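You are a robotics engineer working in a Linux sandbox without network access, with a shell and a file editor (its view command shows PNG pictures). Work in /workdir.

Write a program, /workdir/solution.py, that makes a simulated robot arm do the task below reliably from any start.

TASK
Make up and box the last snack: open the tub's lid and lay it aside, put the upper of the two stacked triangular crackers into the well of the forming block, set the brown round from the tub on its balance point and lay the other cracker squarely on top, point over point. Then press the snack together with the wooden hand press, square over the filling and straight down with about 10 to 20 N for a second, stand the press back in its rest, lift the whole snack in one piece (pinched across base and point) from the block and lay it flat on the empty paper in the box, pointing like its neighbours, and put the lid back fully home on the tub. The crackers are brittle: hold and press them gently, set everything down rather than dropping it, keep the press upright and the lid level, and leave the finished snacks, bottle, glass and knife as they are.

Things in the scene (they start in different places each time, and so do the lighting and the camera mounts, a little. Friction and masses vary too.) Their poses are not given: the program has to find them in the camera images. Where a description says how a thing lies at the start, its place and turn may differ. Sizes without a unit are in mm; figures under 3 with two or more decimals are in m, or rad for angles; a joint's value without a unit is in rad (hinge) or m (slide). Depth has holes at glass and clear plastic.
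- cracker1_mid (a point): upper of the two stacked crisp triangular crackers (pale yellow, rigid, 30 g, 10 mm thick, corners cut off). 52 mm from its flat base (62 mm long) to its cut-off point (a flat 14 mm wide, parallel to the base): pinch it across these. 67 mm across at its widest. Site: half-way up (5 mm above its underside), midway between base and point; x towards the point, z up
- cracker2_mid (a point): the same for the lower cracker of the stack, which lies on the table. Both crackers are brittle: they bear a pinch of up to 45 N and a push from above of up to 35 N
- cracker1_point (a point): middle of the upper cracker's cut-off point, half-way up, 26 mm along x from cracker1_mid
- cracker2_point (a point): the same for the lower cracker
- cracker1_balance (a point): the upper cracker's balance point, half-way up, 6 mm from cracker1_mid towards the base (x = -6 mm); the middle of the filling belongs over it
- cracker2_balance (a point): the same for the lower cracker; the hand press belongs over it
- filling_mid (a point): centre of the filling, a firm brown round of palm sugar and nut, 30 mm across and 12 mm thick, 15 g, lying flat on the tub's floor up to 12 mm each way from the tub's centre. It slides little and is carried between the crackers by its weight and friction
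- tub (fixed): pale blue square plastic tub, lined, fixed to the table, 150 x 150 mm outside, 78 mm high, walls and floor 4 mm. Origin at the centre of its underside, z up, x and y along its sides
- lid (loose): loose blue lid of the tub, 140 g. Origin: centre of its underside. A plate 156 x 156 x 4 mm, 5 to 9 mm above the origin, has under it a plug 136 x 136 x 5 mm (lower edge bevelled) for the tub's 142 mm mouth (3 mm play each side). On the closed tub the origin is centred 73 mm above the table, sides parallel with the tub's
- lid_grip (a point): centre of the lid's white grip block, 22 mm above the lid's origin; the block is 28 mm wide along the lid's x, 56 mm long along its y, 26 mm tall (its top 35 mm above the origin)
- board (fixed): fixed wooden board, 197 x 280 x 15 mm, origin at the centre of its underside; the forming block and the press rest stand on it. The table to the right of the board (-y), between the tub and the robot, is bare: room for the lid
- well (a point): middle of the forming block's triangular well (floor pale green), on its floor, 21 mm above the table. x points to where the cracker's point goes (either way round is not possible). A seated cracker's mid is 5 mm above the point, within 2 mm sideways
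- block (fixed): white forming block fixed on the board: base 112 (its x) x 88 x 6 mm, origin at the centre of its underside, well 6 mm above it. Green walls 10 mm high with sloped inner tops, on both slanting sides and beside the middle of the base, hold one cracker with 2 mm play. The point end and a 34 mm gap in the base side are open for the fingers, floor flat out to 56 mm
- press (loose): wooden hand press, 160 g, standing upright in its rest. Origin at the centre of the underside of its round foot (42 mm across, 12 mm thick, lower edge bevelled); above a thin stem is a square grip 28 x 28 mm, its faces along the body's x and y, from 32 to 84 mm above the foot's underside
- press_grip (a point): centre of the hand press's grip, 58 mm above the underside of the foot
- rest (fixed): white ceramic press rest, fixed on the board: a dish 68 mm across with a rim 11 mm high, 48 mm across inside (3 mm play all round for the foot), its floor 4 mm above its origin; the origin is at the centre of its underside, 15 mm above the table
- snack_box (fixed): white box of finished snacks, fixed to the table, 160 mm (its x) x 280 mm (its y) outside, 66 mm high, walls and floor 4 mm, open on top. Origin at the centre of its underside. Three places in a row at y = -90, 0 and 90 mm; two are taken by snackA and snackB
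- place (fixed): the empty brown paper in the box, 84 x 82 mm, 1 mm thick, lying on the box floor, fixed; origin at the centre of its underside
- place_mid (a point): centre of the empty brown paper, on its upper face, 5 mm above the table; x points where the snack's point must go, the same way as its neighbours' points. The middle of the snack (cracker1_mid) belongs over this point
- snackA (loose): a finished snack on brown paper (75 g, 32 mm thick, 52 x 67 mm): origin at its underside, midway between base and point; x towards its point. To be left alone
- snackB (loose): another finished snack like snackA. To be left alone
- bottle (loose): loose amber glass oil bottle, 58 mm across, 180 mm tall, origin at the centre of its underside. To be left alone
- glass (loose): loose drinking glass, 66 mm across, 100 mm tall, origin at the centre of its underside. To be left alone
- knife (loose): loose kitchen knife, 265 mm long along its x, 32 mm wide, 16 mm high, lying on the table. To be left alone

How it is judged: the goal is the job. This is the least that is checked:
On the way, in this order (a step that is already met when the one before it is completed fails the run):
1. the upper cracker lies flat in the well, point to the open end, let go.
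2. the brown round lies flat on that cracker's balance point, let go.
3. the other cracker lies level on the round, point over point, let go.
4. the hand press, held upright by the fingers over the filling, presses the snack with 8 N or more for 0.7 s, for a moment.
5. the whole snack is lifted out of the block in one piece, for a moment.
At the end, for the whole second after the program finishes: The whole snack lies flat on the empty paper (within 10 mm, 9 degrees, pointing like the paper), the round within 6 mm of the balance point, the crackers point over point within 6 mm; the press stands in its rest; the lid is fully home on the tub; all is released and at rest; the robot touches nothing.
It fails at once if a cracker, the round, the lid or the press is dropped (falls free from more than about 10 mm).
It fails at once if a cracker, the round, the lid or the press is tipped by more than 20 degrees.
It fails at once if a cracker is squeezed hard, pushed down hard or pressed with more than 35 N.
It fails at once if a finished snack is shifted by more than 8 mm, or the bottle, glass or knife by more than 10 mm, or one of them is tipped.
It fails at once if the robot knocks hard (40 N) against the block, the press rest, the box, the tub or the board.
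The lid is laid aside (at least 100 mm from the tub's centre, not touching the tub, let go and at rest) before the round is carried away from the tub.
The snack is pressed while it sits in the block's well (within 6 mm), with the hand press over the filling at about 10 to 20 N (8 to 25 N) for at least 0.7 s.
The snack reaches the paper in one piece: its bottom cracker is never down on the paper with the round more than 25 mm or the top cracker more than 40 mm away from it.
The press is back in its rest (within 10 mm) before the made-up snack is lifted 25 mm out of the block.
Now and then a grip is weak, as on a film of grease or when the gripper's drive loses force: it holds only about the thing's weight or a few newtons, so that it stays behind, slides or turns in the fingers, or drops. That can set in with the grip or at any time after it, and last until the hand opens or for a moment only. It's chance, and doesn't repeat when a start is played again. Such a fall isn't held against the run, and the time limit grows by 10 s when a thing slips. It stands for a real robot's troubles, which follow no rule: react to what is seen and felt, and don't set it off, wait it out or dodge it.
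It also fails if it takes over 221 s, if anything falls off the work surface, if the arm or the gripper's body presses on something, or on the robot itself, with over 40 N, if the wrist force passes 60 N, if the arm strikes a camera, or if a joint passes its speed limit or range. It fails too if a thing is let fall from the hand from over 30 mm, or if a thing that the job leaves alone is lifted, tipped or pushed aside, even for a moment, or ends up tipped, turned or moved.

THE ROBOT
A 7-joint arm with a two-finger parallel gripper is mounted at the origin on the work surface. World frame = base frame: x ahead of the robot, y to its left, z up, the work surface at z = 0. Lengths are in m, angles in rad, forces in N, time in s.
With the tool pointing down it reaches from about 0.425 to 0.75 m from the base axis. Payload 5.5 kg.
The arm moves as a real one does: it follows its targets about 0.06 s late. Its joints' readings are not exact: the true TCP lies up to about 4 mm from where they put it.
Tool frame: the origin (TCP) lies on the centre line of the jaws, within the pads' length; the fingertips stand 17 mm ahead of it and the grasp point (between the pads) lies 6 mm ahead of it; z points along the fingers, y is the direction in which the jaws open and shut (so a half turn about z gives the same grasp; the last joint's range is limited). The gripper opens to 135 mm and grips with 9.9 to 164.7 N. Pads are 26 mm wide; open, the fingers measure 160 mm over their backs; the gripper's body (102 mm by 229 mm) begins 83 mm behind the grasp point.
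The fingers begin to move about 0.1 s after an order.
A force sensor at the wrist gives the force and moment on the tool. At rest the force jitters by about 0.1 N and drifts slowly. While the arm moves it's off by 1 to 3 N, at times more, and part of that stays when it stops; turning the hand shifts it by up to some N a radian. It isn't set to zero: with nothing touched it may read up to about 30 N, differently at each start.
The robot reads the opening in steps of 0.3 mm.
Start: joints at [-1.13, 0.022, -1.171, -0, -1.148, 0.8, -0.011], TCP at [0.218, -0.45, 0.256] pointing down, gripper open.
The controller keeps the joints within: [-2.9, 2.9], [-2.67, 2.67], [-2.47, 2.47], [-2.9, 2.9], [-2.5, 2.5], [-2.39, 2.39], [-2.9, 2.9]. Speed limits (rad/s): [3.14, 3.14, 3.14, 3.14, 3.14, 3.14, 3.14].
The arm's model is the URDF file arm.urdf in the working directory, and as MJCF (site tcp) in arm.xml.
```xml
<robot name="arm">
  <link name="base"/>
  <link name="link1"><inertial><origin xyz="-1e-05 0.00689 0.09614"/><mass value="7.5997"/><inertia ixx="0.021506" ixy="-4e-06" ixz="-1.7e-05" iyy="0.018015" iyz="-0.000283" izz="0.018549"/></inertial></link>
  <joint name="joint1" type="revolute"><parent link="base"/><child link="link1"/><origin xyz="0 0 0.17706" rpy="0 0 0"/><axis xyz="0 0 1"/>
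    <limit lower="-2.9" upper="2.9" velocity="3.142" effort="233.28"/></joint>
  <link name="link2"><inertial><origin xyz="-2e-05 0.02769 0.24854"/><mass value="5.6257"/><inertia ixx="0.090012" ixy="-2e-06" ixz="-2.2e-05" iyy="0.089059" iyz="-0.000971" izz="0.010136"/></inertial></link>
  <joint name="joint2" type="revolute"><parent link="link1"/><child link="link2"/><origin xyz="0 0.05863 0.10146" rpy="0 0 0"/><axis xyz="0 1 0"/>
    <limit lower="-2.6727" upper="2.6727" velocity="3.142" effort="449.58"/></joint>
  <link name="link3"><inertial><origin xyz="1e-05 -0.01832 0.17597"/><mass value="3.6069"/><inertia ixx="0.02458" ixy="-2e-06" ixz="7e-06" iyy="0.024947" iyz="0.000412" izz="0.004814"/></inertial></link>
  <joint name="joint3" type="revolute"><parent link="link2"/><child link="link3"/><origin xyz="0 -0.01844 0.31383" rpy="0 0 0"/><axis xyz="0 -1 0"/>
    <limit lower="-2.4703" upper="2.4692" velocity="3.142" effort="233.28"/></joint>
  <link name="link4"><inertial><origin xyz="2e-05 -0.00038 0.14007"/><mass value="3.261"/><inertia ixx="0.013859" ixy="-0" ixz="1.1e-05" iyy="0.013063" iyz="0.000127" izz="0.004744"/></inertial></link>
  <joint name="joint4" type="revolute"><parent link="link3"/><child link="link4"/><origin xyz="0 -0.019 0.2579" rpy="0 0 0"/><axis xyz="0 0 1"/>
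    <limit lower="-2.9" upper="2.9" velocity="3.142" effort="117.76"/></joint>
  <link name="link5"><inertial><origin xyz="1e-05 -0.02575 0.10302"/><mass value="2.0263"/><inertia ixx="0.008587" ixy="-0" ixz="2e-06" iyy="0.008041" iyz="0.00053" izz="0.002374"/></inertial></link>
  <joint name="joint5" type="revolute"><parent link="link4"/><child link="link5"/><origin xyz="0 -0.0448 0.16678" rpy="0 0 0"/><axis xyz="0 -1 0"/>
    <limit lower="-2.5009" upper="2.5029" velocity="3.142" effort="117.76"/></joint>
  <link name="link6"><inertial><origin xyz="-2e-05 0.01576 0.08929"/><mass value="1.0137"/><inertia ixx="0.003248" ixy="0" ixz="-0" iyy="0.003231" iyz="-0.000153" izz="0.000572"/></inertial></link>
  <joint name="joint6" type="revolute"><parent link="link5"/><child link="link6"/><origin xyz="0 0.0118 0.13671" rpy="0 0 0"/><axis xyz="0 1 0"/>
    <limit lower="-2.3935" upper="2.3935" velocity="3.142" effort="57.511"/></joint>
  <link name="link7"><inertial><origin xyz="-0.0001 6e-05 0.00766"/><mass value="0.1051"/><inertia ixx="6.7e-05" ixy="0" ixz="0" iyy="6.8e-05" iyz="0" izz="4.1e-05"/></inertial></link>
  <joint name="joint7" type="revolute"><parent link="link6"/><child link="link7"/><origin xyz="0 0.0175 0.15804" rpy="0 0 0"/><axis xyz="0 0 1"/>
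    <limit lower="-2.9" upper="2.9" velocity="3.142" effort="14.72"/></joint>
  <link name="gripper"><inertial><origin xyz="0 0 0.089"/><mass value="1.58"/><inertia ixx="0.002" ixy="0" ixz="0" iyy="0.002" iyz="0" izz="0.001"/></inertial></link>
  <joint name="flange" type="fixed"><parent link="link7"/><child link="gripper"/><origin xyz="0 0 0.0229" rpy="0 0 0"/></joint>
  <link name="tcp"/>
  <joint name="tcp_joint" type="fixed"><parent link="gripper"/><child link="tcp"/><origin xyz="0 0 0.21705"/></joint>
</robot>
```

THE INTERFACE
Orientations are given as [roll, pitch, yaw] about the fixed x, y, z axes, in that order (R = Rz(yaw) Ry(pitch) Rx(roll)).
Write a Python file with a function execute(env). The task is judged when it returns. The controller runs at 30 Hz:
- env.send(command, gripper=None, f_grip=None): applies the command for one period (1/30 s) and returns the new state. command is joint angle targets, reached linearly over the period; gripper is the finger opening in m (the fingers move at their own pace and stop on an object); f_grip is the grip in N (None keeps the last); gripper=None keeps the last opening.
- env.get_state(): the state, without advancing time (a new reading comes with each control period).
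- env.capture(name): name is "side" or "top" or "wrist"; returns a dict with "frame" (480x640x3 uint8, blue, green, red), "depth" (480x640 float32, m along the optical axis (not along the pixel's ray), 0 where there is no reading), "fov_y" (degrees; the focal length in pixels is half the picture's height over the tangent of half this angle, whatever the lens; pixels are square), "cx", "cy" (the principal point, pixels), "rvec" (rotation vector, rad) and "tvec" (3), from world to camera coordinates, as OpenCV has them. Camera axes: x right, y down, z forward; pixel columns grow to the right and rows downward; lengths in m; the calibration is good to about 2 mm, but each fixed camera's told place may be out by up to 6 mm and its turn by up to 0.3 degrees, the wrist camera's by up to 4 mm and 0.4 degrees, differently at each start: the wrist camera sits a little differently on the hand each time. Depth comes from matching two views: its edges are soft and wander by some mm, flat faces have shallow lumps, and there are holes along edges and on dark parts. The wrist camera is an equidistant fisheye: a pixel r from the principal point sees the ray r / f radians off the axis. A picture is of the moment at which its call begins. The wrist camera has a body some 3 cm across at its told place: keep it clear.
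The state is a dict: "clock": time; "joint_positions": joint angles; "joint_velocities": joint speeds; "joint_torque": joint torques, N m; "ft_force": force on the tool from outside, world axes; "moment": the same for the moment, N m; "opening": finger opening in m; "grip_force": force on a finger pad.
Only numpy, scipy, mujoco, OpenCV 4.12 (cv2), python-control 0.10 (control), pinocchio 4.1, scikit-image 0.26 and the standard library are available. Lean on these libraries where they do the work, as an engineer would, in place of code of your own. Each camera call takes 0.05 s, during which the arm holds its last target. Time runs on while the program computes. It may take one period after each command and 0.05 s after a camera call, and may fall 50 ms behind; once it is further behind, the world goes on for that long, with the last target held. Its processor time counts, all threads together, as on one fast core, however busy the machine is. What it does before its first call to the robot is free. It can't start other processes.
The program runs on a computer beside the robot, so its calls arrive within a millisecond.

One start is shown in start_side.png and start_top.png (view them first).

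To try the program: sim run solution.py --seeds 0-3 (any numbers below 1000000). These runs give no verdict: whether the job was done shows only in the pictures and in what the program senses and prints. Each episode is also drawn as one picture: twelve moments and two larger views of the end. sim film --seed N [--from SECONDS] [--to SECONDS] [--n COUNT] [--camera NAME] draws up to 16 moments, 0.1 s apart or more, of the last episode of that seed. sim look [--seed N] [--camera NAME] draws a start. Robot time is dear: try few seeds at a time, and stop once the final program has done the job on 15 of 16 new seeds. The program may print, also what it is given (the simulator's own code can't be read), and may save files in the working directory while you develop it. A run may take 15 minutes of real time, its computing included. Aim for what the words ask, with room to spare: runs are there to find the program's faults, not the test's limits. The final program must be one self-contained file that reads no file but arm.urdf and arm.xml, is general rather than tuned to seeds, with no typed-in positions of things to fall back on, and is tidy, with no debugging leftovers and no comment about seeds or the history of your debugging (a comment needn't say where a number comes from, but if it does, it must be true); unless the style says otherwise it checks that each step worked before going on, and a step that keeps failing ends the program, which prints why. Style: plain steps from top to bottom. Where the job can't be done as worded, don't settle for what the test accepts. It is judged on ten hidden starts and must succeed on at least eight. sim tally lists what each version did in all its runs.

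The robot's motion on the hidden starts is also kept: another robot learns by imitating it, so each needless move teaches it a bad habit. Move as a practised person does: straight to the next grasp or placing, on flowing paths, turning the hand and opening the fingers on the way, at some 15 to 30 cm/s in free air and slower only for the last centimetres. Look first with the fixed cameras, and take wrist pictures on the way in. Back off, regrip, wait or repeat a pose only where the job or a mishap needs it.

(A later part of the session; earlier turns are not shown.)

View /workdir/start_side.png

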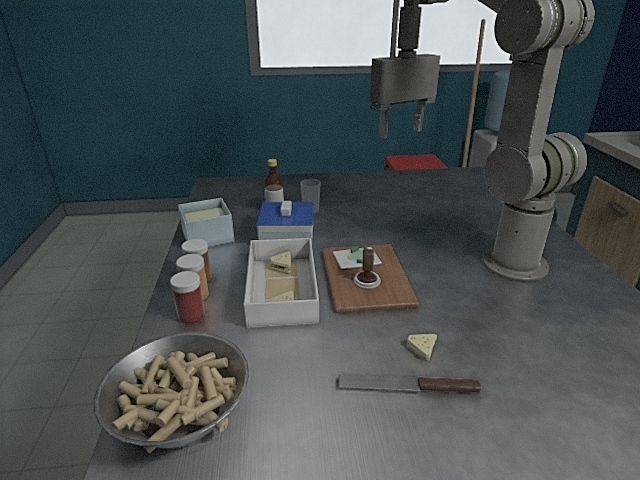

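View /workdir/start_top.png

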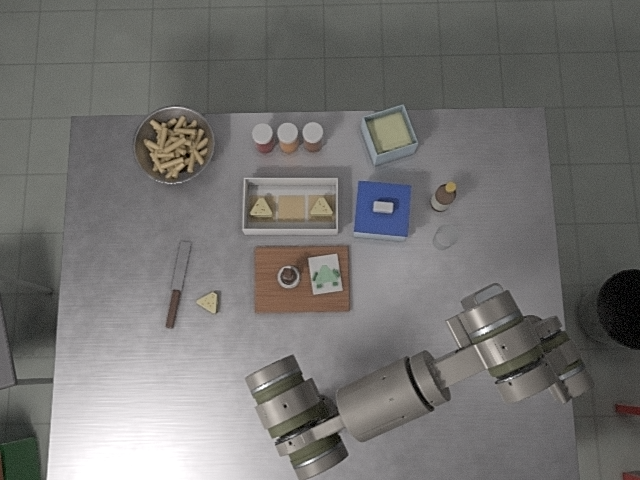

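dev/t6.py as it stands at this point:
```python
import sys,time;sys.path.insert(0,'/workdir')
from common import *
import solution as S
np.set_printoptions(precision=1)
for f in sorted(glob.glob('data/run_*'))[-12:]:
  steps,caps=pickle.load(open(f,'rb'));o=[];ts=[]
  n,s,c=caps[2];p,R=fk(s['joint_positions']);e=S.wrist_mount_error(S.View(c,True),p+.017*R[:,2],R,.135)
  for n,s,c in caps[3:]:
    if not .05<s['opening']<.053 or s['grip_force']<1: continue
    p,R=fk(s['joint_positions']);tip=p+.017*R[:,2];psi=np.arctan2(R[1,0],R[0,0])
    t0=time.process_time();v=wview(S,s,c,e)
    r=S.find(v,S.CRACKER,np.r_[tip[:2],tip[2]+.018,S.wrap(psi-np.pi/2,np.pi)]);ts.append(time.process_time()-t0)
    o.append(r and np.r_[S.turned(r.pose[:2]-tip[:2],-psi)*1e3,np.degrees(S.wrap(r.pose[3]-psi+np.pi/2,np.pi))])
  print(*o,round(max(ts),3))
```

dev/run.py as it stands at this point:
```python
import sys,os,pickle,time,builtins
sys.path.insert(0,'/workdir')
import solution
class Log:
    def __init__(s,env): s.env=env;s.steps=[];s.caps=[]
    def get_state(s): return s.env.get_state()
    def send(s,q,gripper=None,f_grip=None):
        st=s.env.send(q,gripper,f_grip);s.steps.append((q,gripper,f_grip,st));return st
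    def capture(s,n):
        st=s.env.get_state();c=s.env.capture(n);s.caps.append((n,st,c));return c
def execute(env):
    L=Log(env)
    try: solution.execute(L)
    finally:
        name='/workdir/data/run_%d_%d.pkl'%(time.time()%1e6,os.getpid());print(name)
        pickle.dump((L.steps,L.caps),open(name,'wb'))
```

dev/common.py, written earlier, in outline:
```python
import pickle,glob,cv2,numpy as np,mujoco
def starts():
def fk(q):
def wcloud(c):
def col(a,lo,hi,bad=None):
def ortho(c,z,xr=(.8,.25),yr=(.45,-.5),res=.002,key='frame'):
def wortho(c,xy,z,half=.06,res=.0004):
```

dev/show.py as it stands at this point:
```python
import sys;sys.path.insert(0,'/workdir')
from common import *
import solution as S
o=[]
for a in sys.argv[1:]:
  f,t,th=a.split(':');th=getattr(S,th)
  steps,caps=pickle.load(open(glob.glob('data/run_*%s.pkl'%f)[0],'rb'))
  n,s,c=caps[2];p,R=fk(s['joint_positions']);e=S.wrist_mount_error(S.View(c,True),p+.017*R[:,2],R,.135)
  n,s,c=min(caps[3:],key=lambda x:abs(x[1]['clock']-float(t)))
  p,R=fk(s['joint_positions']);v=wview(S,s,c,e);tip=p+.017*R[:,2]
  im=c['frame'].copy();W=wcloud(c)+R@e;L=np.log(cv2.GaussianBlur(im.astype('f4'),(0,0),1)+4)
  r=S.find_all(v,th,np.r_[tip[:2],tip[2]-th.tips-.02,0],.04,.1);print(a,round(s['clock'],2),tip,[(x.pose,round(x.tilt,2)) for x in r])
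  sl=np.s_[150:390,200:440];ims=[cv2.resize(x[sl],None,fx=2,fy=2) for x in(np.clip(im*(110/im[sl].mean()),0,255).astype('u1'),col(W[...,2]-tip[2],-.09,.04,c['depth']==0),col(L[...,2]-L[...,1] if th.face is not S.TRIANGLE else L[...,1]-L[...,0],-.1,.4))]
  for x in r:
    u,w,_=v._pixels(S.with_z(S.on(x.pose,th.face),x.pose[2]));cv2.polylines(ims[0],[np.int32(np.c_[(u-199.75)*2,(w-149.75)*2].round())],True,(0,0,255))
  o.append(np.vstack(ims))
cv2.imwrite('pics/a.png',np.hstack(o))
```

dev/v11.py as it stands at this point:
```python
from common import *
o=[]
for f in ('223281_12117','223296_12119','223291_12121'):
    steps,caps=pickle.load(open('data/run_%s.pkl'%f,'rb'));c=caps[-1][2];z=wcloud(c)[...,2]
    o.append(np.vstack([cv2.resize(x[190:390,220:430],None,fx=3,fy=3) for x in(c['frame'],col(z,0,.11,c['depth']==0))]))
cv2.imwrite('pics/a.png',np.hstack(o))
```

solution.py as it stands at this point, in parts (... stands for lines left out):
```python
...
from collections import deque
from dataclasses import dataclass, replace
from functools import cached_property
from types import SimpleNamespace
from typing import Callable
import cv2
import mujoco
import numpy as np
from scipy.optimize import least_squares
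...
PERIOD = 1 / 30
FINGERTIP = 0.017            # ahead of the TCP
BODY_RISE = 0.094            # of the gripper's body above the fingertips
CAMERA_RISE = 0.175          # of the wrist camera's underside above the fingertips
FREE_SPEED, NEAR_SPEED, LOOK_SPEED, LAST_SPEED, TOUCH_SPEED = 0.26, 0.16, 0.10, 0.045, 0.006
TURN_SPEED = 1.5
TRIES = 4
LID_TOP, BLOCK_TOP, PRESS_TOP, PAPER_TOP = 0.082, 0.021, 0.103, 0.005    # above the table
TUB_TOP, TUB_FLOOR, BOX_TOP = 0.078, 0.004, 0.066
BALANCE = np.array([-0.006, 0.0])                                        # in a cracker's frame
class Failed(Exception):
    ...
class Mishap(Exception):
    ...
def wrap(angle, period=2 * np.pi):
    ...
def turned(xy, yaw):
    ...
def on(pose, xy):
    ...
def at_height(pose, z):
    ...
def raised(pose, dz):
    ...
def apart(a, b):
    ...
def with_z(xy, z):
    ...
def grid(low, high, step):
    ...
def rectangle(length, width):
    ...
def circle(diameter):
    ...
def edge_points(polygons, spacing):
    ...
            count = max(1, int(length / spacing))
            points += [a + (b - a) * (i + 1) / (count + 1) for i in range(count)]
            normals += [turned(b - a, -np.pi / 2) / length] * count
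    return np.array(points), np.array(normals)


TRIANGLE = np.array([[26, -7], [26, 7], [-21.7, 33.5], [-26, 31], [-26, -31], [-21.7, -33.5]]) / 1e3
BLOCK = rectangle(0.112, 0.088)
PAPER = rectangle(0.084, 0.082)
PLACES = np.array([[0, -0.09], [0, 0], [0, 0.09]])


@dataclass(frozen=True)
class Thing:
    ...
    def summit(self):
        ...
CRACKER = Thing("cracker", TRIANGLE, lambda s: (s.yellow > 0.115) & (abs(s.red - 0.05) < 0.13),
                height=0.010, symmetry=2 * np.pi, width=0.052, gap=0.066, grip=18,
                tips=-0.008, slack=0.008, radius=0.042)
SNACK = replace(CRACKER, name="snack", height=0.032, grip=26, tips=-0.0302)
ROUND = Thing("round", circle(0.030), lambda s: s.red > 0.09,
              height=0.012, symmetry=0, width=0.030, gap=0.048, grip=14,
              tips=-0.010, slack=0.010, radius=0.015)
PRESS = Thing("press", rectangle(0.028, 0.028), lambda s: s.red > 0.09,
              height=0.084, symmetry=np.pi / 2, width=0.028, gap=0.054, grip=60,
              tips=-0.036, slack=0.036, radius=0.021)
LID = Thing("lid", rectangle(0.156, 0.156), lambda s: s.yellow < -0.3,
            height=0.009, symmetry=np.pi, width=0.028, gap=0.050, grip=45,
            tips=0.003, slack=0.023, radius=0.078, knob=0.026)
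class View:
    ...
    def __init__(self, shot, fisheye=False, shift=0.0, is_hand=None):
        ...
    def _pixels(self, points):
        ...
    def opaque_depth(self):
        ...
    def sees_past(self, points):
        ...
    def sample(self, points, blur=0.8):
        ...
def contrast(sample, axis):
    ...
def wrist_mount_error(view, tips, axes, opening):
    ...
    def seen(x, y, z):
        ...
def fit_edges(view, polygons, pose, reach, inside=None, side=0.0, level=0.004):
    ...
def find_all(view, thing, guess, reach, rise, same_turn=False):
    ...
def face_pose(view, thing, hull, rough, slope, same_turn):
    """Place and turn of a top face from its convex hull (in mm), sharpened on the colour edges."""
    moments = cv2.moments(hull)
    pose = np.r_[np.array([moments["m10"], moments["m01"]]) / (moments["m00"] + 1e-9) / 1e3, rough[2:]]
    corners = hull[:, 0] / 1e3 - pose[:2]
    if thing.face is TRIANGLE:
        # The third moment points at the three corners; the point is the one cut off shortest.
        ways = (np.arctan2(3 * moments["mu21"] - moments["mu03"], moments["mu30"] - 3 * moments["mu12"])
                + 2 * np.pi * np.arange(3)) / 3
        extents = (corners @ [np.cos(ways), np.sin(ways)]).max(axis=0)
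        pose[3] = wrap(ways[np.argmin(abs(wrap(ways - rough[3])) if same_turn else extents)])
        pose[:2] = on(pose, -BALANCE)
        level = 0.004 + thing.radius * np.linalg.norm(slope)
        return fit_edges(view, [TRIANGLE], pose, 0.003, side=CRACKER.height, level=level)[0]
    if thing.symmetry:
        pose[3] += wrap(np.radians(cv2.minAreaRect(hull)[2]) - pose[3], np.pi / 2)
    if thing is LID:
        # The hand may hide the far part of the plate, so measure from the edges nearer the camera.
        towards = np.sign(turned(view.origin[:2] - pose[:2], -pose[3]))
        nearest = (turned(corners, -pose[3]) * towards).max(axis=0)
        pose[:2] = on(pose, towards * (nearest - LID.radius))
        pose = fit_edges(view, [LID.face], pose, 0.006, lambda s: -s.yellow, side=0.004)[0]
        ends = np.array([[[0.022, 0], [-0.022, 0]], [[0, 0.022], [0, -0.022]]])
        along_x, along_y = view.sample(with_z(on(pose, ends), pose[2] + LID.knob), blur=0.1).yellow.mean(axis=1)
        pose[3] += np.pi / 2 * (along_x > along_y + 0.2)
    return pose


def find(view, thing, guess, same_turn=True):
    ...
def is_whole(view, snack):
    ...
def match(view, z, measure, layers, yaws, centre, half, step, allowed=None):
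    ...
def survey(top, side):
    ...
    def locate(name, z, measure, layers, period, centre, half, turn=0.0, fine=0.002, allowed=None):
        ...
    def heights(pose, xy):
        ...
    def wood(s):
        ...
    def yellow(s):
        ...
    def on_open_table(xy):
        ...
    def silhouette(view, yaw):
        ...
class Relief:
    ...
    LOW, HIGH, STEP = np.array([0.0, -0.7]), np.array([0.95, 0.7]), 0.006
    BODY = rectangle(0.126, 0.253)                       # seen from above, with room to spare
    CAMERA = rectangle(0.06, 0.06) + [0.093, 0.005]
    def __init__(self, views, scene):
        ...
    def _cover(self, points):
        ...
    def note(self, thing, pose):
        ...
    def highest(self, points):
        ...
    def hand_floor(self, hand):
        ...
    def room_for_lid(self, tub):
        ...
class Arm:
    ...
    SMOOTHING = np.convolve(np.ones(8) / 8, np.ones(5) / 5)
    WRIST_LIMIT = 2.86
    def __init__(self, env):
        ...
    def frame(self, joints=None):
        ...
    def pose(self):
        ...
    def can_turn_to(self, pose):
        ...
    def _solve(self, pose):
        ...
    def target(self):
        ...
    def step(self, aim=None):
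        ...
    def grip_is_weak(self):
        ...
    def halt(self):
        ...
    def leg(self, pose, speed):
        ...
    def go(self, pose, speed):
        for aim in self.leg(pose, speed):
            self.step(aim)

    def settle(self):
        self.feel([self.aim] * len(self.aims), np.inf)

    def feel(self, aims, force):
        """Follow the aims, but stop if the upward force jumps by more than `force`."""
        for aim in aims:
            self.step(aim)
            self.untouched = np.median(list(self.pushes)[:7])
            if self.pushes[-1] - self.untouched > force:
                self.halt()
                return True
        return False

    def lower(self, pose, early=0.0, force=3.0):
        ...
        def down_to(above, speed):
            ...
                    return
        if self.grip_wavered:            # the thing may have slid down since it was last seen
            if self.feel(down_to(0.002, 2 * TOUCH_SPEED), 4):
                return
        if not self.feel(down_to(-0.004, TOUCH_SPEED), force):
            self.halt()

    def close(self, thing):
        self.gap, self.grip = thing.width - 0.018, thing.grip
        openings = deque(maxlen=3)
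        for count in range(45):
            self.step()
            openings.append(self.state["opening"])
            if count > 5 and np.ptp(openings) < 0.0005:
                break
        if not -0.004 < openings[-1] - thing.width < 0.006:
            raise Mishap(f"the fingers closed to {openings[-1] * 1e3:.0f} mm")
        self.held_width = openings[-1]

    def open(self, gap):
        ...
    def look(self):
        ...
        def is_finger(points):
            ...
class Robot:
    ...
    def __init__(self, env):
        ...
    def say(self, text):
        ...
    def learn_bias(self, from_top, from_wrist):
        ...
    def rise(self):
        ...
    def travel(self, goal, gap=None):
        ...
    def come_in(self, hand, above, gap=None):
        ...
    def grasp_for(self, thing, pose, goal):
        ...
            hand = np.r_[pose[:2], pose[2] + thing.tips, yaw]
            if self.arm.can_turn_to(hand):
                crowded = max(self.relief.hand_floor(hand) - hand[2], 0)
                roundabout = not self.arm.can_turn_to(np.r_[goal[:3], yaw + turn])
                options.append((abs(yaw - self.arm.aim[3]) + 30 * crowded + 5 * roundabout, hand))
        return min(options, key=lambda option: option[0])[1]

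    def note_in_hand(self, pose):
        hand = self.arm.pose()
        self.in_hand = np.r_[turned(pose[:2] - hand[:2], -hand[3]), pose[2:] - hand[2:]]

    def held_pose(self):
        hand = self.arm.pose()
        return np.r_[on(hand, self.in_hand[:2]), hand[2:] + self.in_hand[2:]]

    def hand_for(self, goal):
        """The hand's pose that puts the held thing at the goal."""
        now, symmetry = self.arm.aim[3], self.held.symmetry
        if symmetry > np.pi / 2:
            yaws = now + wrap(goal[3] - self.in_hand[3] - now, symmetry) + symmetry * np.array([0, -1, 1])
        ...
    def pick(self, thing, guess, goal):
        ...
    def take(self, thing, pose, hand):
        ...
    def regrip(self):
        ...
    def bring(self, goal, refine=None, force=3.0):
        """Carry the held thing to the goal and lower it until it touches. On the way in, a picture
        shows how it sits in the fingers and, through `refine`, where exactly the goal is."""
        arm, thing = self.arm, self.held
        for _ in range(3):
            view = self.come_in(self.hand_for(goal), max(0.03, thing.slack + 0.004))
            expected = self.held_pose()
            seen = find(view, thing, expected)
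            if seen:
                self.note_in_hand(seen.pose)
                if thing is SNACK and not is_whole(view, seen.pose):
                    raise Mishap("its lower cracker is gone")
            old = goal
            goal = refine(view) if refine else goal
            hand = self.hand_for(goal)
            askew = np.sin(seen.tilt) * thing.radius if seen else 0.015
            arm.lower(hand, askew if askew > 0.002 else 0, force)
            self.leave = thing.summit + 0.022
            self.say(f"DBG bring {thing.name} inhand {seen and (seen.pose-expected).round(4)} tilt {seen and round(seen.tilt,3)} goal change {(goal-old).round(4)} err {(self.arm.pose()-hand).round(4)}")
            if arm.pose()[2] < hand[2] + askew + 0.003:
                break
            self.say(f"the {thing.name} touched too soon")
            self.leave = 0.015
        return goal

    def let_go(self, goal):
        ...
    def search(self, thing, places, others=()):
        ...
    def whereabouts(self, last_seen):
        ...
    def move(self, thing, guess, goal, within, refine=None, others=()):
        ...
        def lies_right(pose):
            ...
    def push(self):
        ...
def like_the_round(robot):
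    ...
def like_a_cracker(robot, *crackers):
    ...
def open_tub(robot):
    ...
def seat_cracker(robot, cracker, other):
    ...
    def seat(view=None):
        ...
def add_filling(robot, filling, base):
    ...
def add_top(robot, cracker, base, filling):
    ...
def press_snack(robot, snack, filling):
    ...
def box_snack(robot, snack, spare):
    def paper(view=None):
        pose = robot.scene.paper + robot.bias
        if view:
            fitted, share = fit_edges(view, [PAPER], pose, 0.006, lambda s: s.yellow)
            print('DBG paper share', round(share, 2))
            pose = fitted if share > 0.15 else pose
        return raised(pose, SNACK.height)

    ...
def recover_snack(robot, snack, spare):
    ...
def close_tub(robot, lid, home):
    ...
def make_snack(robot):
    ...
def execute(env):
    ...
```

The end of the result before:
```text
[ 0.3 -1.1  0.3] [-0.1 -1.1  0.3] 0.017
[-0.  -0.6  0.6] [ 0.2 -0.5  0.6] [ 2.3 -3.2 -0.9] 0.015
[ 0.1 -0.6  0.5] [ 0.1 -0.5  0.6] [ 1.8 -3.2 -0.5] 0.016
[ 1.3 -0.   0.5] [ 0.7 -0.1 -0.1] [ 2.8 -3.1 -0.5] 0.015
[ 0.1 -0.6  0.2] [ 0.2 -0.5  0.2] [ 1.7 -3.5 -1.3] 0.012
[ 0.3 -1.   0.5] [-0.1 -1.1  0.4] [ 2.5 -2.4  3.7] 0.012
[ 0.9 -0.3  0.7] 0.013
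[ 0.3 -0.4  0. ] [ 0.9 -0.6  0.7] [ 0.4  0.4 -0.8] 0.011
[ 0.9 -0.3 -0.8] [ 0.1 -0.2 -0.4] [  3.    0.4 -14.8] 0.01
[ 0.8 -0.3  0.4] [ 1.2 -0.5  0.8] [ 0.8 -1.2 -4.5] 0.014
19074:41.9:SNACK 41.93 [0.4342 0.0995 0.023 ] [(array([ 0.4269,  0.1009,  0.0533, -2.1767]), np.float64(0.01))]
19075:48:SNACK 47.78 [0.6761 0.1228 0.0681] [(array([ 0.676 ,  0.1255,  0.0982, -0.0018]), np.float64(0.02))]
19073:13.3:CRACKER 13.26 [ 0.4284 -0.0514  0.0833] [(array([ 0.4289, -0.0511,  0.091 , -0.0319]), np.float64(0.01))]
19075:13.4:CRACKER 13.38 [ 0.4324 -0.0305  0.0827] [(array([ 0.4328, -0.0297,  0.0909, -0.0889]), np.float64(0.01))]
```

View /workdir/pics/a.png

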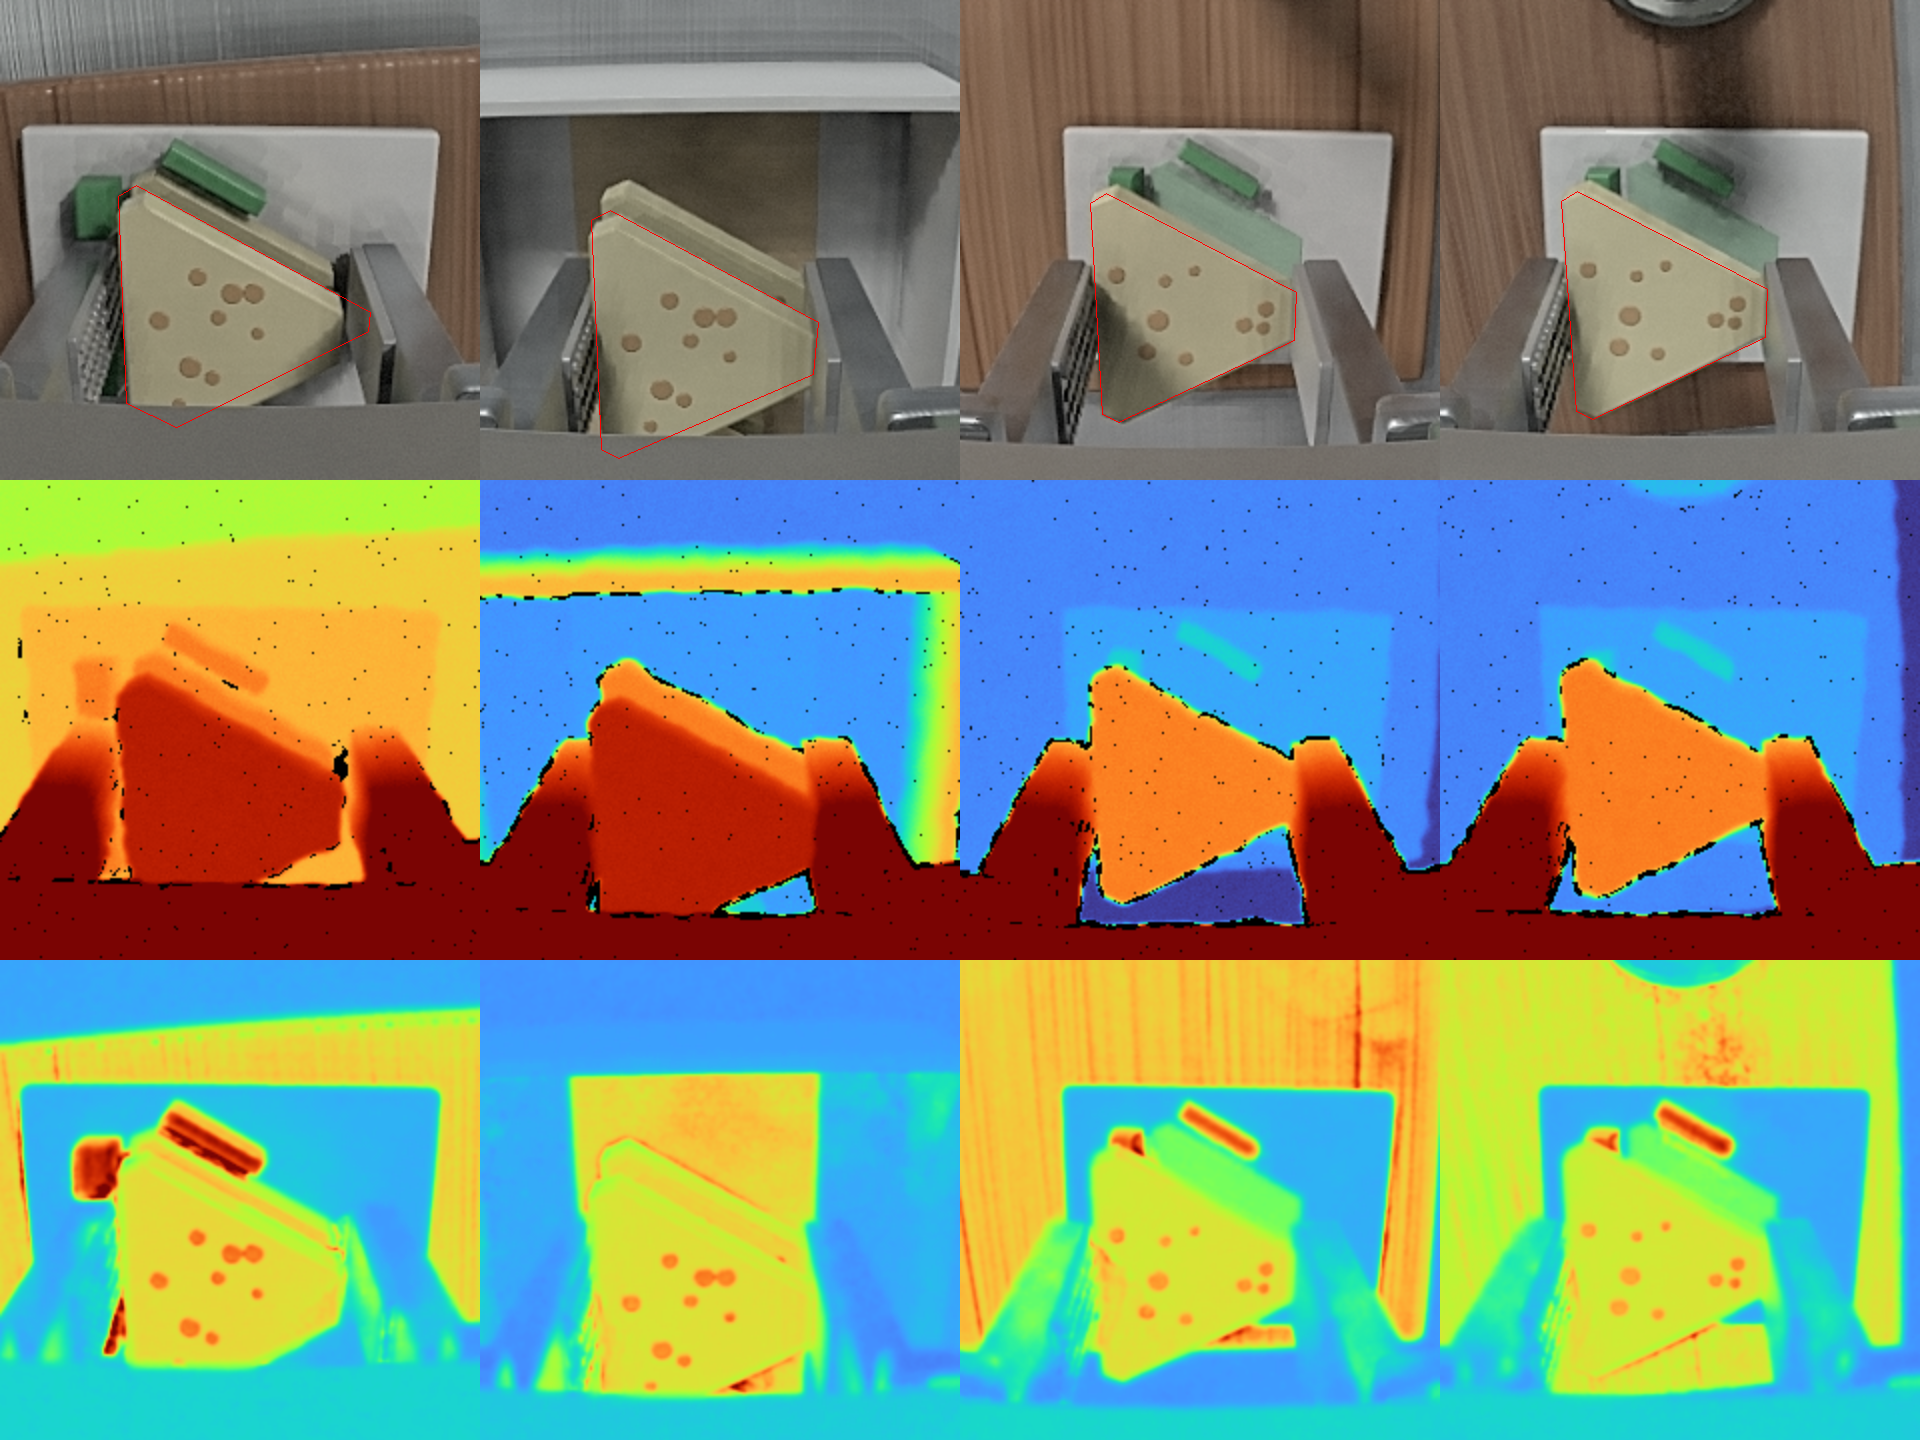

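```bash
cd /workdir; python - <<'E'
exec(open('dev/ed.py').read())
span('        # The third moment','        level = 0.004 +','''        # The tightest triangle round the hull gives the sides, even with a corner hidden.
        # The point is the corner that is cut off shortest.
        ways = np.radians(np.arange(120)[:, None] + [0, 120, 240])
        along = np.stack([np.cos(ways), np.sin(ways)], axis=-1)
        behind = (along @ corners.T).min(axis=-1)
        tightest = behind.sum(axis=1).argmax()
        middle = 2 / 3 * behind[tightest] @ along[tightest]
        extents = (along[tightest] @ (corners - middle).T).max(axis=1)
        yaw = ways[tightest, np.argmin(abs(wrap(ways[tightest] - rough[3])) if same_turn else extents)]
        pose = np.r_[pose[:2] + middle + turned([TRIANGLE_MID, 0], yaw), pose[2], wrap(yaw)]
''')
rep("BLOCK = rect","TRIANGLE_MID = 0.0046       # ahead of the point that is equally far from the three long sides\nBLOCK = rect")
save()
import numpy as np
T=np.array([[26, -7], [26, 7], [-21.7, 33.5], [-26, 31], [-26, -31], [-21.7, -33.5]])
a=np.radians([0,120,240]);A=np.c_[np.cos(a),np.sin(a)];print(2/3*(A@T.T).min(1)@A)
E
python dev/t6.py
```

```text
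[-4.62521478e+00  3.36103338e-15]
[ 0.4 -1.1  0.4] [-0.1 -1.2  0.2] 0.017
[ 0.  -0.5  0.5] [ 0.2 -0.5  0.7] [-0.1 -0.4  0.1] 0.015
[ 0.1 -0.8  0.4] [ 0.1 -0.5  0.8] [-0.6 -0.2  0.2] 0.016
[ 1.3 -0.   0.5] [ 0.8 -0.1 -0.1] [ 2.  -1.5  4.3] 0.017
[ 0.1 -0.6  0.3] [ 0.2 -0.4  0.1] [-0.5 -0.4 -0.5] 0.016
[ 0.4 -1.   0.6] [ 0.  -1.1  0.6] [ 0.9 -0.7 -0.3] 0.017
[ 0.7 -0.2  0.9] 0.017
[ 0.3 -0.4 -0.2] [ 0.9 -0.5  0.6] [ 0.4  0.4 -0.8] 0.016
[ 0.9 -0.3 -0.7] [ 0.2 -0.1 -0.3] [-1.8  0.3 -9.8] 0.017
[ 0.8 -0.2  0.5] [ 1.2 -0.4  0.6] [-1.   0.3 -1. ] 0.014
```

```bash
cd /workdir; python - <<'E'
exec(open('dev/ed.py').read())
span('    def feel(self','    def close(self','''    def feel(self, aims, force, floor=-np.inf):
        """Follow the aims, but stop if the upward force jumps by more than `force` or the
        fingertips get down to `floor`. Returns whether it stopped."""
        for aim in aims:
            self.step(aim)
            self.untouched = np.median(list(self.pushes)[:7])
            if self.pushes[-1] - self.untouched > force or self.pose()[2] < floor:
                self.halt()
                return True
        return False

    def lower(self, pose, early, late, force):
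        """Go down to the pose until something is touched, at most `early` above or `late` below it."""
        def down_to(above, speed):
            return self.leg(at_height(pose, min(pose[2] + above, self.aim[2])), speed)

        for above, speed in ((0.012, LOOK_SPEED), (0.0025, LAST_SPEED)):
            for aim in down_to(early + above, speed):
                if not self.grip_wavered and self.feel([aim], 7):
                    return
        if self.grip_wavered and self.feel(down_to(0.002, 2 * TOUCH_SPEED), 4):    # it may have slid down
            return
        if not self.feel(down_to(-late - 0.004, TOUCH_SPEED), force, floor=pose[2] - late):
            self.halt()

''')
rep('''            arm.lower(hand, askew if askew > 0.002 else 0, force)''','''            under_tips = (0 if thing.knob else thing.height) - self.in_hand[2]
            arm.lower(hand, askew if askew > 0.002 else 0, np.clip(under_tips - 0.0008, 0.001, 0.003), force)''')
span('    def note_in_hand','    def held_pose','''    def note_in_hand(self, pose):
        hand = self.arm.pose()
        self.in_hand = np.r_[turned(pose[:2] - hand[:2], -hand[3]), pose[2:] - hand[2:]]
        skew = wrap(self.in_hand[3], np.pi / 2)
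        if abs(skew) < 0.12:             # flat sides lie flat on the pads
            self.in_hand[3] -= skew

''')
rep("pose = fitted if share > 0.15 else pose","pose[:2] = fitted[:2] if share > 0.15 else pose[:2]")
rep("pose[:2] = fitted[:2] if share > 0.15 else pose[:2]","pose[:3] = fitted[:3] if share > 0.15 else pose[:3]")
save()
E
cat > dev/go.sh <<'E'
#!/bin/bash
sim run ${2:-dev/run.py} --seeds $1 > data/last.txt; cat data/last.txt >> data/all.txt
grep -v -E 'DBG (pick|bring|placed|block|paper)|printed|drawn|laid aside|in the well|balance point|is on top|in its rest|in the box' data/last.txt | cut -c1-190
E
chmod +x dev/go.sh; dev/go.sh 4,7,8,9; grep -E 'placed|bring' data/last.txt | cut -c1-165
```

```text
seed 4: ran (54.63 s, 0.38 s of it while the program computed)
  peaks (forces smoothed over 0.04 s; joint_speed as a share of its limit): {'wrist_N': 17.27, 'joint_speed': 0.29}
     35.9 s  pressed with 17 N
     52.4 s  the lid is home
    /workdir/data/run_223850_25265.pkl
seed 7: ran (59.48 s, 0.32 s of it while the program computed)
  peaks (forces smoothed over 0.04 s; joint_speed as a share of its limit): {'wrist_N': 16.55, 'joint_speed': 0.3}
      4.0 s  the grip on the lid is weak
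     14.0 s  the cracker: it slipped out of the fingers
     14.7 s  DBG found [0.4082 0.3082 0.0093 0.2401] 0.01 from 0
     14.7 s  the cracker has to be taken again
     40.7 s  pressed with 17 N
     57.3 s  the lid is home
    /workdir/data/run_223863_25266.pkl
seed 8: ran (53.68 s, 0.26 s of it while the program computed)
  peaks (forces smoothed over 0.04 s; joint_speed as a share of its limit): {'wrist_N': 16.73, 'joint_speed': 0.42}
     35.8 s  pressed with 17 N
     51.5 s  the lid is home
    /workdir/data/run_223872_25268.pkl
seed 9: ran (59.62 s, 0.33 s of it while the program computed)
  peaks (forces smoothed over 0.04 s; joint_speed as a share of its limit): {'wrist_N': 18.89, 'joint_speed': 0.45}
     36.3 s  the press slides in the fingers
     39.4 s  pressed with 17 N
     45.7 s  the grip on the snack is weak
     57.4 s  the lid is home
    /workdir/data/run_223907_25270.pkl
4 run
      6.8 s  DBG bring lid inhand [-0.0003  0.0008  0.0004  0.0027] tilt 0.017 goal change [0. 0. 0. 0.] err [ 0.0001 -0.     -0.0004 -0.0001]
      7.1 s  DBG placed lid [ 0.0006 -0.0001 -0.0004  0.0008] tilt 0.006
     14.4 s  DBG bring cracker inhand [0.0004 0.0005 0.0005 0.0009] tilt 0.01 goal change [ 0.0001  0.0012 -0.0007  0.0057] err [ 0.0002  0.0001  0.0003 -0.0001]
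     14.7 s  DBG placed cracker [-0.0002 -0.0004  0.0004  0.013 ] tilt 0.004
     22.1 s  DBG bring round inhand [0.0002 0.0004 0.0004 0.    ] tilt 0.022 goal change [0. 0. 0. 0.] err [ 0.0006  0.0004 -0.0001  0.0001]
     22.3 s  DBG placed round [0.0003 0.0003 0.0001 0.    ] tilt 0.016
     28.3 s  DBG bring cracker inhand [0.0003 0.0001 0.0003 0.0072] tilt 0.005 goal change [0. 0. 0. 0.] err [ 0.0002  0.0001 -0.0002 -0.0001]
     28.5 s  DBG placed cracker [-0.      0.0002 -0.0001  0.0009] tilt 0.004
     34.5 s  DBG bring press inhand [0.0001 0.0003 0.0003 0.0345] tilt 0.044 goal change [0. 0. 0. 0.] err [ 0.0002  0.0001 -0.0001 -0.0007]
     38.8 s  DBG bring press inhand [ 1.000e-04  4.000e-04 -1.000e-04  1.431e-01] tilt 0.041 goal change [0. 0. 0. 0.] err [-0.     -0.0007  0.0002 -0.    ]
     39.1 s  DBG placed press [-0.0003 -0.0007  0.0003  0.0442] tilt 0.048
     45.1 s  DBG bring snack inhand [-0.0001  0.0009  0.0004 -0.0201] tilt 0.017 goal change [ 0.0007  0.0016 -0.0007  0.    ] err [0.0001 0.0001 0.0004 0.0008]
     45.3 s  DBG placed snack [ 0.0005  0.0002  0.0004 -0.0163] tilt 0.005
     52.1 s  DBG bring lid inhand [0.0007 0.0025 0.0002 0.0039] tilt 0.011 goal change [0. 0. 0. 0.] err [ 0.0002  0.0003  0.0003 -0.0002]
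     52.4 s  DBG placed lid [-0.0001 -0.0016  0.0004  0.0113] tilt 0.007
      4.8 s  DBG placed lid [-0.0005  0.0013 -0.0036  0.0104] tilt 0.009
      8.3 s  DBG bring lid inhand [-0.0003 -0.0001  0.0001  0.0044] tilt 0.006 goal change [0. 0. 0. 0.] err [ 0.0002 -0.0002 -0.0001  0.0006]
      8.6 s  DBG placed lid [ 0.0007 -0.0001 -0.0002  0.001 ] tilt 0.010
     19.7 s  DBG bring cracker inhand [0.0006 0.0007 0.0002 0.0067] tilt 0.009 goal change [ 0.0037 -0.0019 -0.0004  0.0068] err [-0.001   0.0001  0.0002 -0.0001]
     19.9 s  DBG placed cracker [-0.0016 -0.      0.0002  0.0089] tilt 0.009
     26.1 s  DBG bring round inhand [0.0003 0.0011 0.0002 0.    ] tilt 0.01 goal change [0. 0. 0. 0.] err [ 0.0006  0.0001 -0.0001 -0.0001]
     26.3 s  DBG placed round [0.0004 0.     0.     0.    ] tilt 0.009
     33.4 s  DBG bring cracker inhand [0.0005 0.0008 0.0002 0.0192] tilt 0.007 goal change [0. 0. 0. 0.] err [ 0.0001  0.     -0.0001 -0.0001]
     33.6 s  DBG placed cracker [-0.0004 -0.0002 -0.      0.0019] tilt 0.009
     39.3 s  DBG bring press inhand [ 0.      0.001   0.0003 -0.0145] tilt 0.051 goal change [0. 0. 0. 0.] err [ 0.0003 -0.0008 -0.0001 -0.0001]
     43.4 s  DBG bring press inhand [-0.0001  0.     -0.      0.0174] tilt 0.048 goal change [0. 0. 0. 0.] err [0.0003 0.     0.0003 0.    ]
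     43.7 s  DBG placed press [ 0.0003 -0.0004  0.0002 -0.0052] tilt 0.046
     49.6 s  DBG bring snack inhand [-0.0002  0.0002 -0.     -0.0063] tilt 0.007 goal change [ 0.0014  0.     -0.0004  0.    ] err [ 0.0001  0.      0.0002 -0.0006]
     49.8 s  DBG placed snack [ 0.0001  0.0004  0.0003 -0.0118] tilt 0.009
     57.0 s  DBG bring lid inhand [ 0.0007  0.0026 -0.      0.0037] tilt 0.015 goal change [0. 0. 0. 0.] err [0.0005 0.0008 0.0001 0.0007]
     57.3 s  DBG placed lid [ 0.0001 -0.0009  0.0002  0.0051] tilt 0.010
      6.4 s  DBG bring lid inhand [ 0.0008  0.0005  0.0002 -0.0014] tilt 0.003 goal change [0. 0. 0. 0.] err [ 0.0001 -0.     -0.0001 -0.0001]
      6.7 s  DBG placed lid [ 0.0001 -0.0002 -0.      0.    ] tilt 0.009
     14.4 s  DBG bring cracker inhand [ 0.0008 -0.      0.0001 -0.0025] tilt 0.015 goal change [ 0.0008 -0.0032 -0.0003 -0.0084] err [ 0.0003 -0.      0.0002  0.0003
     14.6 s  DBG placed cracker [ 0.     -0.0004  0.0002  0.0316] tilt 0.008
     21.2 s  DBG bring round inhand [-0.      0.0017  0.0002  0.    ] tilt 0.007 goal change [0. 0. 0. 0.] err [ 0.0003 -0.     -0.     -0.0004]
     21.4 s  DBG placed round [ 0.0004 -0.0004  0.0001  0.    ] tilt 0.009
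     28.4 s  DBG bring cracker inhand [ 0.0006 -0.0001  0.0002 -0.0031] tilt 0.015 goal change [0. 0. 0. 0.] err [ 0.0004  0.0001 -0.0001  0.0001]
     28.6 s  DBG placed cracker [ 0.0004 -0.0002 -0.0001 -0.0062] tilt 0.007
     34.4 s  DBG bring press inhand [0.0006 0.     0.0004 0.0273] tilt 0.034 goal change [0. 0. 0. 0.] err [ 0.0001  0.     -0.0001 -0.    ]
     38.7 s  DBG bring press inhand [-0.0003  0.0002 -0.      0.011 ] tilt 0.041 goal change [0. 0. 0. 0.] err [-0.0001  0.0001  0.0003 -0.0001]
     38.9 s  DBG placed press [-0.0002  0.0004  0.0003  0.0239] tilt 0.045
     44.6 s  DBG bring snack inhand [ 0.0003  0.0011  0.     -0.0079] tilt 0.017 goal change [ 0.0006  0.0015 -0.0004  0.    ] err [ 0.0001  0.0004  0.0004 -0.    ]
     44.8 s  DBG placed snack [ 0.0003  0.0001  0.0004 -0.0052] tilt 0.009
     51.2 s  DBG bring lid inhand [0.001  0.001  0.0001 0.0031] tilt 0.016 goal change [0. 0. 0. 0.] err [-0.     -0.0003  0.0002  0.0003]
     51.5 s  DBG placed lid [-0.0003 -0.0002  0.0001  0.0024] tilt 0.008
      6.9 s  DBG bring lid inhand [0.0004 0.0002 0.0004 0.0028] tilt 0.005 goal change [0. 0. 0. 0.] err [ 0.0001 -0.     -0.0004  0.    ]
      7.1 s  DBG placed lid [-0.0002 -0.0001 -0.0004  0.0012] tilt 0.003
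     14.6 s  DBG bring cracker inhand [ 0.0005 -0.0004  0.0002  0.0024] tilt 0.005 goal change [ 0.0003 -0.0029 -0.0007  0.0021] err [ 0.0001  0.      0.0003 -0.    
     14.8 s  DBG placed cracker [-0.0002 -0.0004  0.0004  0.0076] tilt 0.008
     21.4 s  DBG bring round inhand [0.0002 0.0008 0.0005 0.    ] tilt 0.016 goal change [0. 0. 0. 0.] err [0.0007 0.0006 0.     0.001 ]
     21.6 s  DBG placed round [0.001  0.0002 0.0001 0.    ] tilt 0.003
     28.3 s  DBG bring cracker inhand [ 0.0004 -0.0004  0.0003  0.0051] tilt 0.007 goal change [0. 0. 0. 0.] err [-0.0001  0.     -0.0002 -0.0001]
     28.5 s  DBG placed cracker [-0.0003 -0.0002 -0.0001  0.0059] tilt 0.005
     35.0 s  DBG bring press inhand [ 0.0004 -0.0002  0.0003  0.0271] tilt 0.031 goal change [0. 0. 0. 0.] err [ 0.0003 -0.0002 -0.0033  0.0001]
     36.5 s  DBG placed press [-0.0006  0.0004  0.0073  0.0328] tilt 0.040
     42.3 s  DBG bring press inhand [ 0.0005 -0.0001 -0.0001 -0.0015] tilt 0.039 goal change [0. 0. 0. 0.] err [ 0.0003 -0.0002  0.0003  0.    ]
     42.6 s  DBG placed press [-0.0006 -0.0001  0.0004  0.0074] tilt 0.037
     46.2 s  DBG placed snack [-0.0005  0.0003  0.0005 -0.0029] tilt 0.006
     50.1 s  DBG bring snack inhand [ 0.0001  0.0004 -0.0001 -0.0089] tilt 0.014 goal change [ 0.0006  0.0039 -0.0006  0.    ] err [0.     0.0002 0.0003 0.    ]
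     50.3 s  DBG placed snack [ 0.0002  0.      0.0003 -0.0041] tilt 0.007
     57.1 s  DBG bring lid inhand [ 0.0003  0.0004  0.0003 -0.001 ] tilt 0.01 goal change [0. 0. 0. 0.] err [0.0002 0.0001 0.0003 0.0001]
     57.4 s  DBG placed lid [ 0.0001 -0.0001  0.0004 -0.0014] tilt 0.003
```

```bash
cd /workdir; cat > dev/v13.py <<'E'
import sys;sys.path.insert(0,'/workdir')
from common import *
import solution as S
o=[]
for f in('25265','25266'):
  steps,caps=pickle.load(open(glob.glob('data/run_*%s.pkl'%f)[0],'rb'))
  n,s,c=caps[2];p,R=fk(s['joint_positions']);e=S.wrist_mount_error(S.View(c,True),p+.017*R[:,2],R,.135);row=[]
  for n,s,c in caps[-3:]:
    p,R=fk(s['joint_positions']);v=wview(S,s,c,e);tip=p+.017*R[:,2];psi=np.arctan2(R[1,0],R[0,0])
    r=S.find_all(v,S.LID,np.r_[tip[:2],tip[2]-.03,0],.04,.1)[0];print(S.turned(r.pose[:2]-tip[:2],-psi),r.pose,np.degrees(np.arccos(-R[2,2])),R[:,2])
    im=cv2.resize(c['frame'][60:400,130:510],None,fx=1.7,fy=1.7);pts=S.edge_points([S.LID.face],.005)[0]
    u,w,_=v._pixels(S.with_z(S.on(r.pose,pts),r.pose[2]))
    for a,b in zip(u,w):cv2.circle(im,(int((a-129.5)*1.7),int((b-59.5)*1.7)),1,(0,0,255),-1)
    row.append(im)
  o.append(np.hstack(row))
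cv2.imwrite('pics/a.png',np.vstack(o))
E
python dev/v13.py; sim film --seed 7 --from 12.6 --to 17 --n 12
```

View /workdir/pics/a.png

```text
[-0.0114  0.0022] [ 0.4147 -0.251   0.0083 -0.155 ] 0.7346346137604136 [-0.0109  0.0068 -0.9999]
[ 0.0024 -0.0003] [ 0.6167 -0.2388  0.131  -0.1396] 0.4473328615136658 [ 0.0074 -0.0025 -1.    ]
[ 0.0005 -0.0003] [ 0.6262 -0.2376  0.0817 -0.1316] 0.026040846751070556 [ 0.0004  0.0003 -1.    ]
[-0.0148  0.0027] [ 0.3069 -0.2752  0.0087 -0.1679] 0.7730241645067838 [-0.0103  0.0087 -0.9999]
[ 0.0028 -0.0002] [ 0.5053 -0.2612  0.1304 -0.1713] 0.4174709325362002 [ 0.0064 -0.0035 -1.    ]
[ 0.0011 -0.0001] [ 0.5157 -0.2599  0.0818 -0.1678] 0.055772313726297484 [ 0.0005  0.0008 -1.    ]
picture: /workdir/pics/part_0_7.png
```

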